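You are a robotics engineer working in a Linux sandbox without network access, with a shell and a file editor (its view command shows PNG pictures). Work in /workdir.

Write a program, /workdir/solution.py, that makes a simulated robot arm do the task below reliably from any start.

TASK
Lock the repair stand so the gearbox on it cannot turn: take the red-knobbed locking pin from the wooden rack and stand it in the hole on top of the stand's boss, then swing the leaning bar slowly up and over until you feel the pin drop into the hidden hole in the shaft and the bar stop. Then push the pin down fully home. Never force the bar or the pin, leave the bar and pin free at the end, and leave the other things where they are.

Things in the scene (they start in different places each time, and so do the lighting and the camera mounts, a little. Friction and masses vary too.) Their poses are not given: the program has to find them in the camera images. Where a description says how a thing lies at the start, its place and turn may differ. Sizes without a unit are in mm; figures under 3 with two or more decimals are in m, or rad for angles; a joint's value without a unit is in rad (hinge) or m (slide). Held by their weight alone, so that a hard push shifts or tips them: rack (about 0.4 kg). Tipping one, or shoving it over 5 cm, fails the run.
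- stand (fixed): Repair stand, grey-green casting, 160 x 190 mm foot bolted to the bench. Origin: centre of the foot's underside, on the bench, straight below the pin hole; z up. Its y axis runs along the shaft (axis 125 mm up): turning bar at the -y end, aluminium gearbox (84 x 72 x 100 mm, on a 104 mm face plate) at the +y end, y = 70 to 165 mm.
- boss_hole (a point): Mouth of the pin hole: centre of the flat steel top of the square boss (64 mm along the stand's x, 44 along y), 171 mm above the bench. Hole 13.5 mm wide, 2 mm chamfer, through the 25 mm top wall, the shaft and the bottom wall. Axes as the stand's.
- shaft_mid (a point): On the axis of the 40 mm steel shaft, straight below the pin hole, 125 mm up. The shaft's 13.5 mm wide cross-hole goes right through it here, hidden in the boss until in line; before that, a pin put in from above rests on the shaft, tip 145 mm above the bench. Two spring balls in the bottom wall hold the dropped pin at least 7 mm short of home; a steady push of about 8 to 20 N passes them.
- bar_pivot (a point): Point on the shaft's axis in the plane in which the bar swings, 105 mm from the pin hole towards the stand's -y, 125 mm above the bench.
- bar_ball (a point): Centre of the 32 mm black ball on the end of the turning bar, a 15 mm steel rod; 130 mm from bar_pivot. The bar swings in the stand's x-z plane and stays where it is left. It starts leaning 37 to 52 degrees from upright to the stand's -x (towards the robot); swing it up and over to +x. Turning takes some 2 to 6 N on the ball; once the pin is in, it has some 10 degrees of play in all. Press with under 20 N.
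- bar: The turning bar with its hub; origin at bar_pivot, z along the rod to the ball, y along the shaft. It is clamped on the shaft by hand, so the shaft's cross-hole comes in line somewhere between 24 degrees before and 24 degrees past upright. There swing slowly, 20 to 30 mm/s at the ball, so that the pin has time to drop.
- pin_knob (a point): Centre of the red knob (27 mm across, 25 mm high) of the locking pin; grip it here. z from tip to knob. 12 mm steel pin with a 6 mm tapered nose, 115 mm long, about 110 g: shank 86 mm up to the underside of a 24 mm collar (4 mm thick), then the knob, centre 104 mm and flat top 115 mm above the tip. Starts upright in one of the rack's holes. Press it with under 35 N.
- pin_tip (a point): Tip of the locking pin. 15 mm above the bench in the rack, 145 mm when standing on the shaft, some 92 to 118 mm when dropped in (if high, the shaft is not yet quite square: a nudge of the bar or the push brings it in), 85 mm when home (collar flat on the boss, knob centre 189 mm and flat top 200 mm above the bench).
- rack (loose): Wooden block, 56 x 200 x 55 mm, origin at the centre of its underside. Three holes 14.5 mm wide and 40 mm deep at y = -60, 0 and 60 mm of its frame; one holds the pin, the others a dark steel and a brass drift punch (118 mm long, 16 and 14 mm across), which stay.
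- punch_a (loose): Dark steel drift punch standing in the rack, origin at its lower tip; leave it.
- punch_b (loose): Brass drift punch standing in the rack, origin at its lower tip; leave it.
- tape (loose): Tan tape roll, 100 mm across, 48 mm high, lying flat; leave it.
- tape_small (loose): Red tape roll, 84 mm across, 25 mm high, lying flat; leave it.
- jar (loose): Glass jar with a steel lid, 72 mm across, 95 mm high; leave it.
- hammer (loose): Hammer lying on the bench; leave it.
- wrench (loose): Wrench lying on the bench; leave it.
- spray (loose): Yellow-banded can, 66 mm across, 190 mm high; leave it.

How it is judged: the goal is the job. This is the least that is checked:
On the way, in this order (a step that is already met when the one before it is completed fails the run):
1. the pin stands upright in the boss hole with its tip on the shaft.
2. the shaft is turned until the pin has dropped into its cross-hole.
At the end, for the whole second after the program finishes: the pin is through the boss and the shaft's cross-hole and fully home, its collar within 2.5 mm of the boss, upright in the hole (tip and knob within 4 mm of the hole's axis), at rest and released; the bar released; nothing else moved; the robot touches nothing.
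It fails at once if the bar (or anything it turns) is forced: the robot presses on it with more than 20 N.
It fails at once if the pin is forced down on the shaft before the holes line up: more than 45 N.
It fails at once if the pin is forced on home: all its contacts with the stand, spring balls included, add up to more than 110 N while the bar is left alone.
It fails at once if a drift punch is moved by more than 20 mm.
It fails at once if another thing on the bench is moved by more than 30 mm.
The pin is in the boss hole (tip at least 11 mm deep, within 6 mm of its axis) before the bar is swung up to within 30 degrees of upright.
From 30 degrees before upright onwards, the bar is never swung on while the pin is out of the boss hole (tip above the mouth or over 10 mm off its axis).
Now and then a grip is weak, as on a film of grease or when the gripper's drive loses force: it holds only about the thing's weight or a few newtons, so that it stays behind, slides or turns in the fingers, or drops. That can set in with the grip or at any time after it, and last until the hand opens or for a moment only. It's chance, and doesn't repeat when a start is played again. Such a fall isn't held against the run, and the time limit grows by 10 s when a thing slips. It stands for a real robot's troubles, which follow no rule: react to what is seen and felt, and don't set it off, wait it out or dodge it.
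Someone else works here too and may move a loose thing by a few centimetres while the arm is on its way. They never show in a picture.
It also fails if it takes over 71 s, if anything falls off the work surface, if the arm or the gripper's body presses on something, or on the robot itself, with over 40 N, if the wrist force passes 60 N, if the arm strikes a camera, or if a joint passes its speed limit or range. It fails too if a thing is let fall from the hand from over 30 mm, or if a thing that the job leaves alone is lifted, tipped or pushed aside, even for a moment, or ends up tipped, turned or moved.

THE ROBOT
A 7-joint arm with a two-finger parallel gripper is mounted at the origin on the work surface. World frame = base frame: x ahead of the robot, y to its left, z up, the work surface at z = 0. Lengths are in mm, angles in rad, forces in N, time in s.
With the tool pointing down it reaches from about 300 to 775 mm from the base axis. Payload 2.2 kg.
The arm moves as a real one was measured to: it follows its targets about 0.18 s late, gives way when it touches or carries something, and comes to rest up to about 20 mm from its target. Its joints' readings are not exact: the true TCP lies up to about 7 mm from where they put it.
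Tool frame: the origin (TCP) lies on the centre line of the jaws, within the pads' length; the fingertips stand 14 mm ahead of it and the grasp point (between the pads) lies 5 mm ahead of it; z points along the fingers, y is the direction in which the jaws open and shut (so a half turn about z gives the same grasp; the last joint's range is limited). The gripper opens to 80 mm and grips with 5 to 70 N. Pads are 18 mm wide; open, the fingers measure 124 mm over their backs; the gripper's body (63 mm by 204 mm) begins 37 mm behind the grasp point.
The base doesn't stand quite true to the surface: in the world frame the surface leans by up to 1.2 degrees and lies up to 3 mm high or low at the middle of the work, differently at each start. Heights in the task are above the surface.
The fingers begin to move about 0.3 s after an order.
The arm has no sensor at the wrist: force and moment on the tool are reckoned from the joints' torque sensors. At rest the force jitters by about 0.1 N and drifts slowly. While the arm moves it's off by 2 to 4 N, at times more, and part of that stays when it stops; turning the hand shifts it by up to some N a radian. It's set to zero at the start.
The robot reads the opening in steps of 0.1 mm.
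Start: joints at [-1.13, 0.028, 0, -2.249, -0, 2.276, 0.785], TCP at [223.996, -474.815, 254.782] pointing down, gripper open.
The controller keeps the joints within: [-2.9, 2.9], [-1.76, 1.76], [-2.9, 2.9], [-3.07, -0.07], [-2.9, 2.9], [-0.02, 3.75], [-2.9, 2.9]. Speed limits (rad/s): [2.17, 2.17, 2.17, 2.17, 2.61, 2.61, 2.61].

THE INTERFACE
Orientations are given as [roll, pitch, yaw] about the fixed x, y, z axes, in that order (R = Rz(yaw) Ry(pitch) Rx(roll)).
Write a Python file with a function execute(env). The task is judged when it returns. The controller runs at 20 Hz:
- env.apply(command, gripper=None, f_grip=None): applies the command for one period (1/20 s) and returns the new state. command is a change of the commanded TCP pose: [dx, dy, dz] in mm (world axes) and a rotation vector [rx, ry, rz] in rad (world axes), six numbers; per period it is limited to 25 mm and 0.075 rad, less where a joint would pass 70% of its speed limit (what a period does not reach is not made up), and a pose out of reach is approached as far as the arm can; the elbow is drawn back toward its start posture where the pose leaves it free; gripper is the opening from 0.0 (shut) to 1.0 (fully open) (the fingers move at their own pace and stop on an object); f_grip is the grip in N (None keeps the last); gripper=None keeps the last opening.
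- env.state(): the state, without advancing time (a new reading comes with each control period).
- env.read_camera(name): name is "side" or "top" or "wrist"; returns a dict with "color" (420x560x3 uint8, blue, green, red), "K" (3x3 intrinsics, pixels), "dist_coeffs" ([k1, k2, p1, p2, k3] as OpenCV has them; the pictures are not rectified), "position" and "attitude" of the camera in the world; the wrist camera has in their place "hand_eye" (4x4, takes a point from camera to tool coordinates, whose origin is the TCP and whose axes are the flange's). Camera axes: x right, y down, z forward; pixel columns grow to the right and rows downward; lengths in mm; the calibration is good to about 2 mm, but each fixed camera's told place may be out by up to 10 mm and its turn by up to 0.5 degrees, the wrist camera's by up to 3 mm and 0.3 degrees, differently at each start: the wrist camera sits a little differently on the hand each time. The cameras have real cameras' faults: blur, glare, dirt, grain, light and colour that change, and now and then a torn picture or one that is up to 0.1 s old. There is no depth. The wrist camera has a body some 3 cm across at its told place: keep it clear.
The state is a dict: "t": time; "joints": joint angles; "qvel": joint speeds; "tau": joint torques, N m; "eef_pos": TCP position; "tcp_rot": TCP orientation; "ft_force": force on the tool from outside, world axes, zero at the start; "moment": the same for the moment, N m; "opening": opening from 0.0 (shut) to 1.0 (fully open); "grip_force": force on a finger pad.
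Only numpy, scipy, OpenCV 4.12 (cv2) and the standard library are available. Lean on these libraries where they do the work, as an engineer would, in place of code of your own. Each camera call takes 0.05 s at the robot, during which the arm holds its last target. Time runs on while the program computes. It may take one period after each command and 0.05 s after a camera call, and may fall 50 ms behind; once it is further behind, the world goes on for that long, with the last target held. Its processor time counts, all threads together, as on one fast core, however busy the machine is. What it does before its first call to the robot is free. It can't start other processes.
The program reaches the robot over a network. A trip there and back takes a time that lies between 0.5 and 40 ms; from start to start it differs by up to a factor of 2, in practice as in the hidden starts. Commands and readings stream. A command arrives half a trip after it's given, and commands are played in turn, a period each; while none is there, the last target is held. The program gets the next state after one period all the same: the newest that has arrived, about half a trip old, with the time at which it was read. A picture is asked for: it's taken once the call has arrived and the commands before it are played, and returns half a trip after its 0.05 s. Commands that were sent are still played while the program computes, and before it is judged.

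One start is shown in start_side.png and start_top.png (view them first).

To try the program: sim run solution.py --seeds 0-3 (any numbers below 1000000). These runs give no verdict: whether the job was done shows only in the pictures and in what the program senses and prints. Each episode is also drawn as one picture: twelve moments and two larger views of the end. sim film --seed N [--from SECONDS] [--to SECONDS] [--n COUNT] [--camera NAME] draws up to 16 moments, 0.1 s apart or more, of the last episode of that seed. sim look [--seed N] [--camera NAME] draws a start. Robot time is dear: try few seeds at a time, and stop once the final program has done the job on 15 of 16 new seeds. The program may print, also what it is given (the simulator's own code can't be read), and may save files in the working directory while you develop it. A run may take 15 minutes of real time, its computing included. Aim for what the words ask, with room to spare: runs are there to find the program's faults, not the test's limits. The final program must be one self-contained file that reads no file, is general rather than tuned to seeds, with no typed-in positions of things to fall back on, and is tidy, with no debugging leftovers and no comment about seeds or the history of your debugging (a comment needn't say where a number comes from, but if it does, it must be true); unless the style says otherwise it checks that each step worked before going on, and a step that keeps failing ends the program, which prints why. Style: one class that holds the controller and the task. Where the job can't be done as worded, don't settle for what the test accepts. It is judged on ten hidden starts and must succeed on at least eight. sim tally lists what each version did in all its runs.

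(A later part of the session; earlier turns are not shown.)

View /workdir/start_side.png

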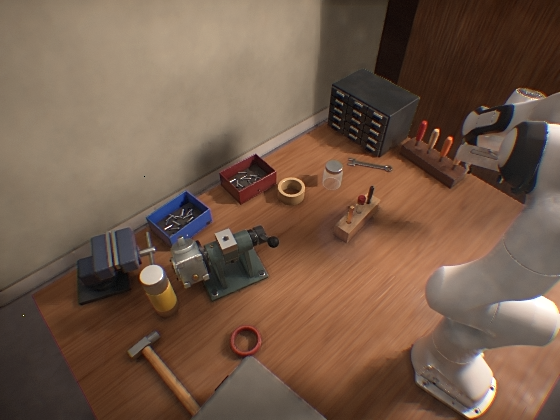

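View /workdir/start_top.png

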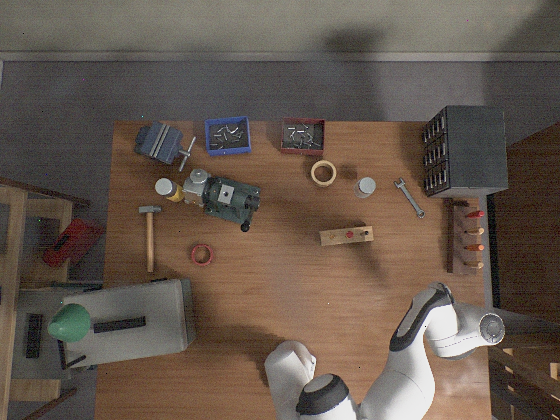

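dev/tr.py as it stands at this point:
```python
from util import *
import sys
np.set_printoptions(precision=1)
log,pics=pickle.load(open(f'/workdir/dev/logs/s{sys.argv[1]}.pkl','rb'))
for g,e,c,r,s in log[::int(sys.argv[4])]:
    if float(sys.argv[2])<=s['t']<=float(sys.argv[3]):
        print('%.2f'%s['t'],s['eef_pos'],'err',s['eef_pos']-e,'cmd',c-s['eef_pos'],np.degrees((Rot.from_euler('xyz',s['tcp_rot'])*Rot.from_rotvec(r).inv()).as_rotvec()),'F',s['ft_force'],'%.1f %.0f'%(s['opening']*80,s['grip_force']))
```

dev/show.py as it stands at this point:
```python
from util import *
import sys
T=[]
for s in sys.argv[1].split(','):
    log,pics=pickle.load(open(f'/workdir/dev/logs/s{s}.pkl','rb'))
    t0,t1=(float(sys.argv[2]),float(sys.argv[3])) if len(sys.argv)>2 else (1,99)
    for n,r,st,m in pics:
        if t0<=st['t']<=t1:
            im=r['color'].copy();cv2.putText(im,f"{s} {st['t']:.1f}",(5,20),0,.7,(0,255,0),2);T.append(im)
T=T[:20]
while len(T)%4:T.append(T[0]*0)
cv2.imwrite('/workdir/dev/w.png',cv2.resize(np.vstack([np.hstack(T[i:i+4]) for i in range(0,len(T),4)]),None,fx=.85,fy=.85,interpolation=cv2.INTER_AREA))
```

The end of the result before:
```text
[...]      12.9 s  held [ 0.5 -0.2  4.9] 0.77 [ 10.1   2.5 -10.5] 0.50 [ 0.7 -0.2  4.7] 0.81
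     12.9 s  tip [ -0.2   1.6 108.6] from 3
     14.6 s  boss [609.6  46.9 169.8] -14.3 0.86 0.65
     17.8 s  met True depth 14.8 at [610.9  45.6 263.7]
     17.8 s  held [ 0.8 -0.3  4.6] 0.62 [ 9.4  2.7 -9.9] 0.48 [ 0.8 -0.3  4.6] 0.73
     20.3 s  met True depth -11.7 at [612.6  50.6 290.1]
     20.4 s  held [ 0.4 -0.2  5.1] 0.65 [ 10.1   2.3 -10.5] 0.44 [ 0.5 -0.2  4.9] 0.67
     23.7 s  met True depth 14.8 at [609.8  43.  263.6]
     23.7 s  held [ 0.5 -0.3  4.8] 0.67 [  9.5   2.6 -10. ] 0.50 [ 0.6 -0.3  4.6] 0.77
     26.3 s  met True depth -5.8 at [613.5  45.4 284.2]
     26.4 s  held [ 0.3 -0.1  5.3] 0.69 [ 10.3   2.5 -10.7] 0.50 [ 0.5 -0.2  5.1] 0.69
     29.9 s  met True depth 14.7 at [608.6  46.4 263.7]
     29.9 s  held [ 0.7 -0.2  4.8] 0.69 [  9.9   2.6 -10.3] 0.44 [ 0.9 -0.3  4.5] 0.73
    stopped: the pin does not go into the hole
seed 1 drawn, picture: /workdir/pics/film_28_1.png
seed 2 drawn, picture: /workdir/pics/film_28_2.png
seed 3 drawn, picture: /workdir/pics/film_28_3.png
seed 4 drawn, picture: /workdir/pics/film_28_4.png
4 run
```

```bash
cd /workdir/dev; python3 tr.py 2 7 10 1; python3 tr.py 3 6.3 9 1; python3 tr.py 4 16.5 18 2;python3 tr.py 1 27 29 2; python3 tr.py 1 33.3 35.3 2; python3 show.py 2,3,4 6.2 18.5
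```

View /workdir/dev/w.png

```text
7.00 [ 520.  -301.4  125. ] err [0.  0.  0.3] cmd [-0.3 -0.4  7.1] [-0.1 -0.   0. ] F [ 0.2 -1.1 -0.2] 56.0 0
7.05 [ 520.  -301.4  125. ] err [0.  0.1 0.3] cmd [-0.2 -0.5  7.1] [-0.1 -0.   0. ] F [ 0.1 -1.2 -0.2] 56.0 0
7.10 [ 520.  -301.4  125. ] err [0.  0.  0.3] cmd [-0.2 -0.6  7. ] [-0.1 -0.  -0. ] F [-0.3 -1.4 -0.4] 56.0 0
7.15 [ 520.  -301.5  125. ] err [-0.  -0.   0.3] cmd [-0.  -0.6  6.9] [-0. -0. -0.] F [-0.  -0.8  0. ] 53.8 0
7.20 [ 519.9 -301.6  125. ] err [-0.1 -0.1  0.2] cmd [ 0.1 -0.5  6.9] [-0. -0. -0.] F [-1.1 -0.7  0.1] 49.8 0
7.25 [ 519.9 -301.6  125. ] err [-0.1 -0.2  0.2] cmd [ 0.2 -0.5  6.8] [-0.  -0.1 -0. ] F [-1.4 -0.8  0.2] 45.2 0
7.30 [ 519.9 -301.7  125. ] err [-0.1 -0.2  0.2] cmd [ 0.4 -0.4  6.8] [ 0.  -0.1 -0. ] F [-1.2 -1.   0.2] 40.4 0
7.35 [ 519.8 -301.7  125. ] err [-0.2 -0.3  0.2] cmd [ 0.6 -0.3  6.7] [ 0.  -0.1 -0. ] F [-1.4 -0.4 -0.1] 35.5 0
7.40 [ 519.8 -301.8  125. ] err [-0.2 -0.3  0.2] cmd [ 0.7 -0.3  6.7] [-0.  -0.1 -0. ] F [-1.2 -0.2  0.1] 30.6 0
7.45 [ 519.8 -301.7  125. ] err [-0.2 -0.3  0.2] cmd [ 0.8 -0.3  6.6] [-0. -0. -0.] F [-1.4 -0.1 -0.2] 25.9 40
7.50 [ 519.9 -301.7  125. ] err [-0.1 -0.2  0.2] cmd [ 0.9 -0.3  6.6] [-0. -0. -0.] F [-1.8 -0.1  0. ] 25.8 40
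7.55 [ 519.9 -301.6  124.9] err [-0.1 -0.2  0.2] cmd [ 0.7 -0.3  7.4] [-0. -0.  0.] F [-2.  -0.7  0.4] 25.8 40
7.60 [ 519.9 -301.6  124.9] err [-0.1 -0.1  0.2] cmd [ 0.1 -0.   9.7] [-0.1 -0.   0. ] F [-1.9 -0.5  0.7] 25.8 40
7.65 [ 519.9 -301.6  125. ] err [-0.1 -0.1  0.2] cmd [-0.  -0.1 11.5] [-0.1 -0.   0. ] F [-1.7 -0.7 -0.6] 26.1 22
7.70 [ 520.  -301.5  125.1] err [ 0.  -0.   0.1] cmd [-0.1 -0.2 13.3] [-0.1 -0.   0. ] F [-1.1 -1.  -1.5] 26.4 5
7.75 [ 520.2 -301.4  125.4] err [ 0.2  0.1 -0.1] cmd [-0.3 -0.4 15.5] [-0.1 -0.1 -0. ] F [-0.7 -0.9 -1.6] 26.4 4
7.80 [ 520.4 -301.4  126. ] err [ 0.4  0.  -0.6] cmd [-0.6 -0.5 17.8] [-0.1 -0.1 -0. ] F [-1.3 -0.  -2.4] 26.4 4
7.85 [ 520.5 -301.5  127. ] err [ 0.5 -0.  -1.2] cmd [-0.8 -0.5 20.2] [-0.1 -0.2 -0. ] F [-1.2 -0.4 -1.6] 26.4 4
7.90 [ 520.4 -301.6  128.6] err [ 0.4 -0.1 -1.7] cmd [-0.8 -0.4 22.3] [-0.  -0.2 -0.1] F [-1.  -2.2 -2. ] 26.4 4
7.95 [ 520.3 -301.7  130.7] err [ 0.3 -0.3 -2. ] cmd [-0.6 -0.3 24. ] [-0.  -0.2 -0.1] F [-1.1 -2.7 -0.4] 26.4 4
8.00 [ 520.2 -301.9  133.6] err [ 0.2 -0.4 -2. ] cmd [-0.4 -0.1 25.2] [ 0.  -0.1 -0.1] F [ 0.5 -2.3 -1.1] 26.4 4
8.05 [ 520.2 -302.   137. ] err [ 0.2 -0.6 -1.7] cmd [-0.3  0.1 25.6] [ 0.  -0.1 -0.1] F [ 0.7  0.6 -0.5] 26.2 4
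8.10 [ 520.4 -302.2  141. ] err [ 0.4 -0.8 -1.1] cmd [-0.4  0.3 25.4] [ 0.  -0.1 -0.1] F [-0.9 -2.1  3.3] 22.7 4
8.15 [ 520.9 -302.6  146. ] err [ 0.9 -1.2  0.4] cmd [-0.9  0.8 23.7] [-0.  -0.2 -0.1] F [-0.7 -2.6 -0.6] 13.3 0
8.20 [ 521.  -302.7  150.9] err [ 1.  -1.3  1.6] cmd [-1.5  1.3 18.2] [-0.  -0.2 -0.1] F [ 0.3 -0.7 -1.5] 4.9 0
8.25 [ 521.  -302.7  155.3] err [ 1.  -1.3  2.3] cmd [-1.9  1.7 13.1] [-0.  -0.2 -0.1] F [-1.  -0.6  0.3] 1.8 0
8.30 [ 520.9 -302.6  158.9] err [ 0.9 -1.2  2.3] cmd [-2.1  1.9  8.7] [-0.  -0.2 -0.1] F [-0.2 -0.  -1. ] 0.6 0
8.35 [ 520.9 -302.5  161.4] err [ 0.9 -1.   3.1] cmd [-2.2  1.9  5.8] [-0.1 -0.2 -0.1] F [-0.4 -1.5  0.2] 0.4 0
8.40 [ 521.1 -302.3  162.8] err [ 1.1 -0.9  3.7] cmd [-2.4  1.8  3.5] [-0.1 -0.3 -0.1] F [ 0.1 -1.3  0.4] 0.4 0
8.45 [ 521.2 -302.1  163.1] err [ 1.2 -0.7  3.7] cmd [-2.6  1.6  2.1] [-0.1 -0.3 -0. ] F [ 2.  -1.7 -0.3] 0.4 0
8.50 [ 521.2 -301.9  163. ] err [ 1.2 -0.5  3.5] cmd [-2.7  1.3  1.5] [-0.1 -0.2 -0. ] F [ 1.5 -2.3 -0.7] 0.4 0
8.55 [ 521.3 -301.8  163. ] err [ 1.3 -0.4  3.4] cmd [-2.8  1.   0.9] [-0.1 -0.2 -0. ] F [ 0.8 -2.4 -1. ] 0.4 0
8.60 [ 521.3 -301.7  163. ] err [ 1.3 -0.3  3.3] cmd [-2.9  0.9  0.3] [-0.1 -0.2  0. ] F [ 0.9 -2.5 -1. ] 0.4 0
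8.65 [ 521.3 -301.7  162.9] err [ 1.3 -0.3  3.3] cmd [-2.9  0.8 -0.3] [-0.1 -0.2  0. ] F [ 1.  -2.8 -0.7] 0.4 0
8.70 [ 521.1 -301.8  162.8] err [ 1.1 -0.3  3.1] cmd [-2.8  0.8 -0.8] [-0.1 -0.2 -0. ] F [ 0.4 -2.5 -1. ] 0.4 0
8.75 [ 520.9 -301.8  162.5] err [ 0.9 -0.3  2.9] cmd [-2.6  0.8 -1.1] [-0.1 -0.2 -0. ] F [ 1.  -2.8 -1.6] 0.4 0
8.80 [ 520.7 -301.8  162.2] err [ 0.7 -0.4  2.5] cmd [-2.3  0.8 -1.3] [-0.1 -0.1 -0. ] F [ 1.7 -3.7 -0.9] 0.4 0
8.85 [ 520.5 -301.8  161.7] err [ 0.5 -0.4  2.1] cmd [-1.9  0.7 -1.2] [-0.1 -0.1 -0. ] F [ 1.1 -2.3  0.3] 0.4 0
8.90 [ 520.3 -301.9  161.2] err [ 0.3 -0.4  1.6] cmd [-1.6  0.7 -0.9] [-0.1 -0.1 -0. ] F [ 2.1 -2.1 -0.6] 0.4 0
8.95 [ 520.1 -301.8  160.7] err [ 0.1 -0.4  1. ] cmd [-1.3  0.7 -0.5] [-0. -0. -0.] F [ 1.6 -1.4 -1.7] 0.4 0
9.00 [ 520.  -301.8  160.2] err [-0.  -0.3  0.5] cmd [-1.1  0.7  0.1] [-0.  0. -0.] F [ 1.4 -1.6 -0.5] 0.4 0
9.05 [ 519.9 -301.7  159.7] err [-0.1 -0.3  0.1] cmd [-1.   0.7  0.6] [ 0.   0.1 -0. ] F [ 0.5 -1.7 -0.5] 0.4 0
9.10 [ 519.8 -301.7  159.4] err [-0.2 -0.2 -0.2] cmd [-1.   0.7  1. ] [ 0.   0.1 -0. ] F [ 0.5 -0.7 -0. ] 0.4 0
9.15 [ 519.8 -301.6  159.3] err [-0.2 -0.2 -0.4] cmd [-1.   0.7  1.4] [0.  0.1 0. ] F [ 0.2 -1.9 -0.6] 0.4 0
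9.20 [ 519.8 -301.6  159.3] err [-0.2 -0.1 -0.4] cmd [-1.   0.7  1.5] [0.  0.1 0. ] F [-0.1 -2.  -0.5] 0.4 0
9.25 [ 519.9 -301.5  159.3] err [-0.1 -0.1 -0.4] cmd [-1.   0.6  1.6] [0.  0.1 0. ] F [ 0.3 -2.1 -1. ] 0.4 0
9.30 [ 519.9 -301.5  159.3] err [-0.1 -0.  -0.4] cmd [-1.1  0.6  1.7] [0.  0.1 0. ] F [ 0.1 -2.2 -0.6] 0.4 0
9.35 [ 519.9 -301.5  159.3] err [-0.1  0.  -0.4] cmd [-1.1  0.5  1.7] [ 0.1  0.1 -0. ] F [ 0.2 -1.9 -0.4] 0.4 0
9.40 [ 519.9 -301.4  159.3] err [-0.1  0.  -0.4] cmd [-1.1  0.5  1.8] [ 0.1  0.1 -0. ] F [-0.1 -1.9 -0.5] 0.4 0
9.45 [ 519.9 -301.4  159.3] err [-0.1  0.  -0.4] cmd [-1.2  0.5  1.9] [ 0.1  0.1 -0. ] F [-0.2 -2.2 -0.3] 0.4 0
9.50 [ 519.9 -301.4  159.3] err [-0.1  0.  -0.4] cmd [-1.2  0.6  1.9] [ 0.1  0.1 -0. ] F [-0.2 -2.2 -0.3] 0.4 0
9.55 [ 519.9 -301.5  159.3] err [-0.1 -0.  -0.4] cmd [-1.1  0.6  2. ] [ 0.1  0.1 -0. ] F [-0.5 -2.3 -0.1] 0.4 0
9.60 [ 519.9 -301.5  159.3] err [-0.1 -0.  -0.4] cmd [-1.1  0.7  2.1] [ 0.1  0.1 -0. ] F [-0.5 -2.3 -0.1] 0.4 0
9.65 [ 519.9 -301.5  159.3] err [-0.1 -0.  -0.4] cmd [-1.2  0.7  2.2] [ 0.1  0.1 -0. ] F [-0.4 -2.2  0.1] 0.4 0
9.70 [ 519.9 -301.5  159.3] err [-0.1 -0.  -0.4] cmd [-1.2  0.7  2.2] [ 0.1  0.1 -0. ] F [-0.5 -2.1  0.2] 0.4 0
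9.75 [ 519.9 -301.5  159.3] err [-0.1 -0.  -0.4] cmd [-1.2  0.7  2.3] [ 0.1  0.1 -0. ] F [-0.4 -2.1  0.4] 0.4 0
9.80 [ 519.9 -301.4  159.3] err [-0.1  0.  -0.4] cmd [-1.3  0.7  2.5] [0.  0.1 0. ] F [-0.6 -2.   0.1] 0.4 0
9.85 [ 519.9 -301.4  159.3] err [-0.1  0.1 -0.4] cmd [-1.3  0.7  2.6] [0.  0.1 0. ] F [-0.6 -2.   0. ] 0.4 0
9.90 [ 519.9 -301.4  159.2] err [-0.1  0.1 -0.4] cmd [-1.4  0.7  2.7] [0.  0.1 0. ] F [-0.6 -2.1 -0.4] 0.4 0
9.95 [ 519.9 -301.4  159.3] err [-0.1  0.1 -0.4] cmd [-1.5  0.7  2.8] [ 0.   0.1 -0. ] F [-0.6 -2.  -0.5] 0.4 0
10.00 [ 519.9 -301.4  159.3] err [-0.   0.1 -0.4] cmd [-1.5  0.7  3. ] [ 0.1  0.1 -0. ] F [-0.6 -2.3 -0.3] 0.4 0
6.32 [ 538.  -457.5  124.9] err [-0.5 -0.3 -0.1] cmd [ 2.3 -1.5  7.5] [-0.  -0.  -0.1] F [ 2.4 -0.3 -1.6] 40.4 0
6.37 [ 538.1 -457.6  125. ] err [-0.4 -0.3 -0. ] cmd [ 2.3 -1.6  7.4] [-0.  -0.  -0.1] F [ 2.  -0.3 -1.7] 35.5 0
6.42 [ 538.2 -457.6  125.1] err [-0.3 -0.3  0.1] cmd [ 2.2 -1.6  7.2] [-0.  -0.  -0.1] F [ 1.9 -0.4 -1.3] 30.6 0
6.47 [ 538.3 -457.6  125.2] err [-0.1 -0.3  0.2] cmd [ 2.1 -1.6  7. ] [-0.1 -0.  -0.1] F [ 2.2 -0.5 -1.6] 26.1 40
6.52 [ 538.4 -457.5  125.2] err [-0.1 -0.3  0.2] cmd [ 2.  -1.6  6.9] [-0.1 -0.  -0.1] F [ 1.6 -0.2 -1.6] 25.9 40
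6.57 [ 538.4 -457.5  125.2] err [-0.1 -0.2  0.2] cmd [ 1.8 -1.5  7.7] [-0.1 -0.  -0.1] F [ 1.4  0.1 -1.1] 25.9 40
6.62 [ 538.4 -457.5  125.2] err [-0.  -0.2  0.2] cmd [ 1.2 -1.1  9.8] [-0.1 -0.  -0.1] F [ 1.7  0.1 -0.9] 25.9 40
6.67 [ 538.4 -457.5  125.2] err [-0.  -0.2  0.2] cmd [ 0.7 -0.7 12.3] [-0.1 -0.  -0.1] F [ 2.1 -0.4  0.1] 25.9 30
6.72 [ 538.7 -457.6  125.5] err [ 0.3 -0.3  0.4] cmd [ 0.4 -0.6 13.9] [-0.1 -0.1 -0.1] F [ 1.4 -0.  -1.3] 26.4 9
6.77 [ 539.  -457.7  125.9] err [ 0.6 -0.4  0.1] cmd [-0.1 -0.5 15.9] [-0.1 -0.1 -0.1] F [ 1.2 -0.5 -1.4] 26.5 8
6.82 [ 539.2 -457.9  126.5] err [ 0.8 -0.6 -0.3] cmd [-0.6 -0.2 18.2] [-0.1 -0.2 -0.1] F [-0.2 -0.9 -2.3] 26.5 8
6.87 [ 539.3 -458.1  127.6] err [ 0.9 -0.8 -0.9] cmd [-1.   0.2 20.5] [-0.1 -0.2 -0.1] F [-0.9 -1.3 -3.1] 26.4 8
6.92 [ 539.3 -458.2  129.2] err [ 0.9 -0.9 -1.4] cmd [-1.3  0.6 22.6] [-0.1 -0.2 -0.1] F [-0.9 -0.7 -3.3] 26.4 8
6.97 [ 539.2 -458.3  131.3] err [ 0.8 -1.1 -1.7] cmd [-1.4  1.  24.2] [-0.1 -0.2 -0.1] F [-1.4 -1.1 -3.8] 26.4 8
7.02 [ 539.1 -458.4  134.1] err [ 0.7 -1.1 -1.7] cmd [-1.4  1.3 25.4] [-0.1 -0.1 -0.1] F [-0.7 -2.9 -2.4] 26.2 8
7.07 [ 539.  -458.4  137.4] err [ 0.6 -1.1 -1.5] cmd [-1.4  1.5 25.9] [-0.1 -0.1 -0.1] F [ 0.2 -2.5 -2.5] 25.9 8
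7.12 [ 539.  -458.4  141.4] err [ 0.6 -1.1 -0.9] cmd [-1.5  1.6 25.6] [-0.1 -0.1 -0.1] F [ 0.3 -2.6  2.8] 22.5 8
7.17 [ 539.4 -458.8  147.1] err [ 0.9 -1.5  1.3] cmd [-1.9  2.1 23.4] [-0.2 -0.2 -0.1] F [ 0.5 -2.  -1.7] 13.0 0
7.22 [ 539.3 -458.7  152.3] err [ 0.9 -1.4  2.8] cmd [-2.3  2.5 17.1] [-0.2 -0.2 -0.1] F [ 1.6 -0.7 -3.1] 4.8 0
7.27 [ 539.1 -458.5  157. ] err [ 0.7 -1.3  3.8] cmd [-2.3  2.6 11.3] [-0.2 -0.2 -0.1] F [-1.7 -2.4 -1.6] 1.6 0
7.32 [ 539.  -458.4  160.7] err [ 0.6 -1.1  3.8] cmd [-2.1  2.4  6.6] [-0.2 -0.2 -0.1] F [-1.4 -1.1 -2.6] 0.6 0
7.37 [ 539.  -458.2  163.1] err [ 0.5 -0.9  4.6] cmd [-2.   2.2  3.5] [-0.2 -0.2 -0.1] F [-0.4 -1.8 -1.7] 0.4 0
7.42 [ 539.  -458.1  164.1] err [ 0.6 -0.8  4.8] cmd [-1.9  2.   1.3] [-0.2 -0.2 -0.1] F [-0.9 -1.4 -1.9] 0.4 0
7.47 [ 539.1 -458.   164.1] err [ 0.7 -0.7  4.5] cmd [-1.8  1.7  0.4] [-0.2 -0.2 -0.1] F [-0.9 -1.5 -3.4] 0.4 0
7.52 [ 539.1 -457.9  163.8] err [ 0.6 -0.6  4.1] cmd [-1.6  1.4  0. ] [-0.1 -0.2 -0. ] F [-0.5 -1.8 -3.5] 0.4 0
7.57 [ 539.1 -457.8  163.5] err [ 0.6 -0.5  3.7] cmd [-1.5  1.1 -0.2] [-0.1 -0.2 -0. ] F [ 0.4 -2.3 -2.8] 0.4 0
7.62 [ 539.  -457.7  163.1] err [ 0.6 -0.4  3.3] cmd [-1.3  0.9 -0.3] [-0.1 -0.2 -0. ] F [ 0.1 -2.  -2.4] 0.4 0
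7.67 [ 538.9 -457.6  162.7] err [ 0.5 -0.3  2.8] cmd [-1.1  0.7 -0.3] [-0.1 -0.1 -0. ] F [ 1.  -1.1 -1.2] 0.4 0
7.72 [ 538.8 -457.5  162.1] err [ 0.4 -0.2  2.2] cmd [-0.9  0.5 -0. ] [-0.1 -0.1 -0. ] F [ 0.8 -1.1 -1.5] 0.4 0
7.77 [ 538.7 -457.5  161.6] err [ 0.3 -0.2  1.7] cmd [-0.6  0.3  0.4] [-0.1 -0.  -0. ] F [ 0.  -1.3 -2.8] 0.4 0
7.82 [ 538.5 -457.4  161. ] err [ 0.1 -0.1  1.1] cmd [-0.4  0.2  0.9] [-0. -0. -0.] F [ 0.5 -1.2 -2.3] 0.4 0
7.87 [ 538.4 -457.4  160.6] err [-0.  -0.1  0.6] cmd [-0.2  0.2  1.3] [-0.  0. -0.] F [ 0.8 -1.1 -2.3] 0.4 0
7.92 [ 538.3 -457.4  160.2] err [-0.1 -0.1  0.3] cmd [-0.1  0.2  1.7] [-0.  0. -0.] F [ 0.7 -1.9 -2.5] 0.4 0
7.97 [ 538.2 -457.4  160. ] err [-0.2 -0.1  0.1] cmd [0.  0.2 2. ] [ 0.   0.1 -0. ] F [ 1.  -1.4 -2.2] 0.4 0
8.02 [ 538.2 -457.4  159.9] err [-0.2 -0.1  0. ] cmd [0.1 0.2 2.2] [ 0.   0.1 -0. ] F [ 0.6 -1.3 -2.1] 0.4 0
8.07 [ 538.2 -457.4  159.9] err [-0.2 -0.1  0. ] cmd [0.1 0.2 2.1] [ 0.   0.1 -0. ] F [ 0.5 -1.4 -2. ] 0.4 0
8.12 [ 538.2 -457.4  159.9] err [-0.2 -0.1  0. ] cmd [0.  0.2 2.1] [ 0.   0.1 -0. ] F [ 0.4 -1.6 -2.1] 0.4 0
8.17 [ 538.3 -457.3  159.9] err [-0.2 -0.1  0. ] cmd [-0.   0.2  2.1] [ 0.  0. -0.] F [ 0.4 -1.7 -2.5] 0.4 0
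8.22 [ 538.3 -457.3  159.9] err [-0.1 -0.   0. ] cmd [-0.1  0.2  2. ] [ 0.  0. -0.] F [ 0.4 -1.7 -2.6] 0.4 0
8.27 [ 538.3 -457.3  159.9] err [-0.1 -0.   0. ] cmd [-0.1  0.3  2. ] [ 0.  0. -0.] F [ 0.6 -1.7 -2.5] 0.4 0
8.32 [ 538.3 -457.3  159.9] err [-0.1 -0.   0. ] cmd [-0.1  0.3  2. ] [ 0.  0. -0.] F [ 0.4 -1.8 -2.4] 0.4 0
8.37 [ 538.3 -457.3  159.9] err [-0.1 -0.   0. ] cmd [-0.2  0.3  1.9] [ 0.  0. -0.] F [ 0.4 -1.8 -2.4] 0.4 0
8.42 [ 538.3 -457.3  159.9] err [-0.1 -0.   0. ] cmd [-0.2  0.4  1.9] [ 0.  0. -0.] F [ 0.5 -1.9 -2.6] 0.4 0
8.47 [ 538.3 -457.3  159.9] err [-0.1 -0.   0. ] cmd [-0.2  0.4  1.9] [ 0.  0. -0.] F [ 0.3 -1.8 -2.5] 0.4 0
8.52 [ 538.3 -457.3  159.9] err [-0.1 -0.   0. ] cmd [-0.2  0.4  1.9] [ 0.  0. -0.] F [ 0.3 -1.6 -2.8] 0.4 0
8.57 [ 538.3 -457.3  159.9] err [-0.1 -0.   0. ] cmd [-0.3  0.4  1.8] [ 0.  0. -0.] F [ 0.4 -1.5 -2.9] 0.4 0
8.62 [ 538.3 -457.3  159.9] err [-0.1  0.   0. ] cmd [-0.3  0.4  1.8] [ 0.   0.1 -0. ] F [ 0.3 -1.4 -2.9] 0.4 0
8.67 [ 538.3 -457.2  159.9] err [-0.1  0.   0. ] cmd [-0.4  0.4  1.8] [ 0.   0.1 -0. ] F [ 0.4 -1.3 -2.8] 0.4 0
8.72 [ 538.4 -457.2  159.9] err [-0.1  0.1  0. ] cmd [-0.4  0.4  1.7] [ 0.   0.1 -0. ] F [ 0.3 -1.2 -2.7] 0.4 0
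8.77 [ 538.4 -457.2  159.9] err [-0.1  0.1  0. ] cmd [-0.5  0.4  1.7] [ 0.   0.1 -0. ] F [ 0.3 -1.1 -2.8] 0.4 0
8.82 [ 538.4 -457.2  159.9] err [-0.   0.1  0. ] cmd [-0.5  0.4  1.7] [ 0.  0. -0.] F [ 0.4 -1.1 -2.9] 0.4 0
8.87 [ 538.4 -457.2  159.9] err [-0.1  0.1  0. ] cmd [-0.5  0.5  1.6] [ 0.  0. -0.] F [ 0.2 -1.  -2.9] 0.4 0
8.92 [ 538.4 -457.2  159.9] err [-0.1  0.1  0. ] cmd [-0.6  0.5  1.6] [ 0.  0. -0.] F [ 0.1 -0.9 -2.8] 0.4 0
8.97 [ 538.3 -457.3  159.9] err [-0.1  0.   0. ] cmd [-0.6  0.5  1.6] [ 0.  0. -0.] F [ 0.4 -0.8 -2.9] 0.4 0
16.58 [611.4  45.9 283.5] err [ 0.4 -0.5  1.6] cmd [ 0.7  1.1 -3.3] [-0.1  0.  -0. ] F [ 1.8  4.4 -0.9] 25.8 40
16.68 [610.9  45.6 280.8] err [-0.1 -0.8  1.3] cmd [ 1.2  1.7 -3.4] [-0.1  0.1 -0. ] F [1.5 2.1 0.4] 25.8 40
16.78 [610.7  45.6 277.2] err [-0.3 -0.7  0.3] cmd [ 1.5  1.9 -2.1] [-0.1  0.1 -0. ] F [ 0.6  1.5 -1. ] 25.8 40
16.88 [610.7  45.8 273.8] err [-0.4 -0.5 -0.6] cmd [ 1.6  1.7 -0.7] [-0.1  0.1 -0. ] F [-0.6  1.4 -1.9] 25.8 40
16.98 [610.7  45.9 271.1] err [-0.3 -0.4 -0.8] cmd [ 1.6  1.7 -0.2] [-0.1  0.1 -0. ] F [-1.5  2.1 -0.1] 25.8 40
17.08 [610.7  45.8 269. ] err [-0.3 -0.5 -0.5] cmd [ 1.7  1.8 -0.5] [-0.1  0.1 -0. ] F [0.1 4.3 0.1] 25.8 40
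17.18 [610.6  45.8 267. ] err [-0.4 -0.5  0.1] cmd [ 1.7  2.  -1.2] [-0.1  0.1 -0. ] F [-0.9  1.7 -0.2] 25.8 40
17.28 [610.6  45.8 264.8] err [-0.5 -0.5  0.4] cmd [ 1.9  2.  -1.7] [-0.   0.1 -0. ] F [ 0.5  2.3 -0.7] 25.8 40
17.38 [610.8  46.  263.5] err [-0.3 -0.4  1.5] cmd [ 1.8  2.  -3. ] [-0. -0. -0.] F [0.4 3.7 3.9] 25.8 40
17.48 [610.8  46.1 263.5] err [-0.2 -0.2  4. ] cmd [ 1.6  1.8 -6.9] [-0. -0. -0.] F [0.6 3.1 4.1] 25.8 40
17.58 [610.9  46.1 263.4] err [-0.2 -0.2  6.4] cmd [  1.6   1.8 -10.8] [-0.  -0.1 -0. ] F [-0.2  3.7  6.6] 25.8 40
17.68 [611.   46.2 263.3] err [ 0.1  0.1 -0. ] cmd [ 0.7 -1.   7.8] [-0.  -0.1 -0. ] F [-0.2  3.6  6.6] 25.8 40
17.78 [610.9  45.6 263.7] err [ 0.1 -0.5  0.3] cmd [ 1.  -0.3  7.4] [-0.1 -0.1 -0.1] F [-0.   3.8  0.8] 25.8 40
17.93 [610.9  45.3 263.6] err [-0.  -0.8  0.3] cmd [ 0.8  0.4 14.8] [-0.1 -0.1 -0.1] F [0.2 4.2 2. ] 25.8 40
27.00 [708.2  80.3 254.2] err [-0.2  0.1  0.1] cmd [13.   2.4  3.4] [ 0.3 -0.9  0. ] F [-2.1  0.8 -1.4] 56.0 1
27.10 [710.8  81.2 254.4] err [ 0.1  0.3 -0.1] cmd [12.5  2.   3.6] [ 0.3 -0.9  0. ] F [-0.8 -1.4  0.7] 56.0 1
27.20 [713.3  81.9 254.6] err [ 0.3  0.4 -0.1] cmd [12.2  1.8  3.6] [ 0.3 -0.9  0. ] F [-1.2 -1.  -0.5] 56.0 1
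27.30 [715.5  82.5 254.9] err [ 0.2  0.3 -0.1] cmd [12.2  1.9  3.5] [ 0.3 -0.8  0. ] F [-2.5 -0.2 -1.4] 56.0 1
27.40 [717.5  83.  255.1] err [-0.1  0.1 -0. ] cmd [12.6  2.1  3.4] [ 0.3 -0.7  0. ] F [-2.3  1.3 -1. ] 56.0 1
27.50 [719.8  83.6 255.4] err [-0.2  0.   0.1] cmd [12.7  2.3  3.1] [ 0.2 -0.7  0. ] F [-2.8 -0.9 -1. ] 56.0 1
27.60 [722.2  84.2 255.6] err [-0.1 -0.   0.3] cmd [12.6  2.3  2.8] [ 0.2 -0.6  0. ] F [-2.4 -0.4  1.2] 56.0 1
27.70 [724.6  84.9 255.9] err [ 0.  -0.   0.5] cmd [12.3  2.4  2.5] [ 0.2 -0.6  0. ] F [-0.7 -0.3  1.7] 56.0 1
27.80 [727.1  85.5 255.9] err [ 0.1 -0.   0.5] cmd [13.3  2.6  1.2] [-0.   0.1  0. ] F [-1.5  0.7  2.2] 56.0 1
27.90 [729.9  86.4 255.7] err [0.7 0.1 0.3] cmd [12.1  2.3  1. ] [-0.2  0.7  0. ] F [-1.8  0.9 -0.2] 56.0 1
28.00 [731.3  86.7 254.9] err [-0.2 -0.2 -0.6] cmd [12.3  2.5  2. ] [-0.4  1.3  0. ] F [-3.   0.8  1.5] 56.0 2
28.10 [732.   86.8 254.8] err [-1.7 -0.7 -0.8] cmd [13.7  3.2  2.2] [-0.5  1.8  0. ] F [-3.3  0.8  1.2] 56.0 2
28.20 [733.5  87.2 255.1] err [-2.5 -1.  -0.5] cmd [14.2  3.6  1.5] [-0.7  2.   0. ] F [-4.7  1.1 -0.1] 56.0 3
28.30 [735.1  87.7 255.5] err [-3.2 -1.2 -0.2] cmd [14.4  3.8  0.6] [-0.8  2.2  0. ] F [-7.4  0.4  0.6] 56.0 4
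28.40 [736.4  88.1 255.7] err [0.6 0.2 0.1] cmd [6.2 0.8 2.5] [-0.8  2.1  0.1] F [-9.8 -1.9  3.5] 56.0 5
28.50 [737.1  88.2 255.8] err [1.3 0.3 0.2] cmd [-8.3 -4.7  5.8] [-0.8  1.7  0. ] F [-9.4 -1.8  4.3] 56.2 5
28.66 [734.6  86.6 255.5] err [-1.2 -1.2 -0. ] cmd [-6.4 -3.5  6. ] [-0.1  0.3 -0.4] F [-3.   0.7 -1.2] 56.0 1
28.76 [733.2  84.9 255.5] err [-2.6 -3.  -0.1] cmd [-9.2 -2.7  5.6] [ 0.1 -0.2 -0.6] F [-0.7  0.5 -1.6] 56.0 0
28.86 [732.   83.3 255.3] err [-1.6 -3.8 -0.1] cmd [-10.9  -1.1   5.5] [ 0.1 -0.3 -0.5] F [-0.7  1.9 -0.6] 56.0 0
28.96 [730.1  82.4 254.8] err [ 1.1 -3.2 -0.2] cmd [-6.8  1.  12.8] [ 0.1 -0.2 -0.4] F [ 1.5  1.2 -2.3] 56.0 0
33.38 [689.3 184.1 227.1] err [-0.4 -0.6  4. ] cmd [-0.   0.3 -9.5] [-0.1  0.1 -0. ] F [-2.4  0.3  6.2] 0.4 2
33.48 [689.4 184.3 226.8] err [ 0.   0.1 -0.4] cmd [-1.1 -2.5  5.3] [-0.  0. -0.] F [-2.9  0.9  5.5] 0.4 2
33.58 [689.5 183.9 227. ] err [ 0.2 -0.2 -0.1] cmd [-1.5 -2.2  5.2] [-0.1  0.  -0.1] F [-2.1  1.4  2.2] 0.4 0
33.67 [689.6 183.6 227.1] err [ 0.2 -0.5  0. ] cmd [-3.  -2.1 -5.7] [-0.1  0.  -0.1] F [-2.2  1.4  1.6] 0.4 0
33.77 [689.3 183.6 226.7] err [-0.  -0.5 -0.1] cmd [-3.1 -2.1 -8.4] [-0.1  0.1 -0.1] F [-0.6  1.8  4.4] 0.4 2
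33.88 [689.3 183.5 226.5] err [-0.1 -0.6 -0.1] cmd [ -3.4  -2.  -11.3] [-0.1  0.1 -0.1] F [-0.7  1.9  5.1] 0.4 2
33.98 [689.2 183.4 226.3] err [-0.1 -0.7 -0.1] cmd [ -3.6  -1.9 -14.1] [-0.1  0.1 -0.1] F [-0.1  1.2  5.8] 0.4 3
34.08 [689.2 183.3 225.4] err [-0.2 -0.8 -0.5] cmd [ -3.7  -1.7 -16.6] [-0.1  0.  -0.1] F [0.8 1.3 6.2] 0.4 3
34.17 [689.2 183.4 224.2] err [-0.2 -0.8 -0.6] cmd [ -3.7  -1.6 -19.3] [-0.1 -0.  -0. ] F [0.4 2.6 8.7] 0.4 4
34.27 [689.2 183.4 223.5] err [-0.2 -0.7 -0.3] cmd [ -3.6  -1.6 -22.4] [-0.1 -0.  -0. ] F [-0.1  1.7 11.2] 0.4 5
34.38 [689.1 183.5 222.8] err [-0.2 -0.6 -0.4] cmd [ -3.4  -1.5 -25.1] [-0.   0.  -0.1] F [-0.3  1.5 11.2] 0.4 5
34.48 [688.9 183.6 219.5] err [-0.5 -0.5 -2.3] cmd [ -3.   -1.6 -26. ] [-0.   0.2 -0.1] F [1.3 1.3 7. ] 0.4 3
34.58 [688.9 183.7 216.8] err [-0.4 -0.4  0.2] cmd [ -3.7  -1.8 -31.4] [-0.   0.3 -0.1] F [-2.8  1.7 16.6] 0.4 8
34.67 [688.9 183.7 216.7] err [-0.5 -0.4 -0.1] cmd [ -4.6  -2.  -33.8] [-0.   0.3 -0.1] F [-3.2  1.4 18.7] 0.4 9
34.77 [688.8 183.7 216.6] err [-0.5 -0.4 -0.1] cmd [ -5.4  -2.1 -36.5] [-0.   0.3 -0.1] F [-3.5  1.3 19.9] 0.4 9
34.88 [688.8 183.7 216.5] err [-0.5 -0.4 -0. ] cmd [ -6.2  -2.3 -39.3] [-0.1  0.3 -0.1] F [-3.4  1.3 21.7] 0.4 10
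34.98 [688.8 183.7 216.4] err [-0.5 -0.4 -0. ] cmd [ -6.7  -2.3 -42. ] [-0.1  0.3 -0.1] F [-4.   0.7 23.7] 0.4 11
35.08 [688.8 183.7 216.4] err [-0.6 -0.4 -0. ] cmd [ -7.   -2.4 -44.6] [-0.1  0.2 -0. ] F [-4.5  0.9 25.3] 0.4 12
35.17 [688.8 183.8 216.3] err [-0.6 -0.4 -0. ] cmd [ -7.2  -2.4 -47.3] [-0.2  0.2 -0. ] F [-4.8  1.1 27.3] 0.4 13
35.27 [688.8 183.8 216.4] err [ 0.  -0.   0.2] cmd [-2.  -2.5  0.3] [-0.2  0.2 -0. ] F [-4.3  1.4 23.7] 0.4 11
```

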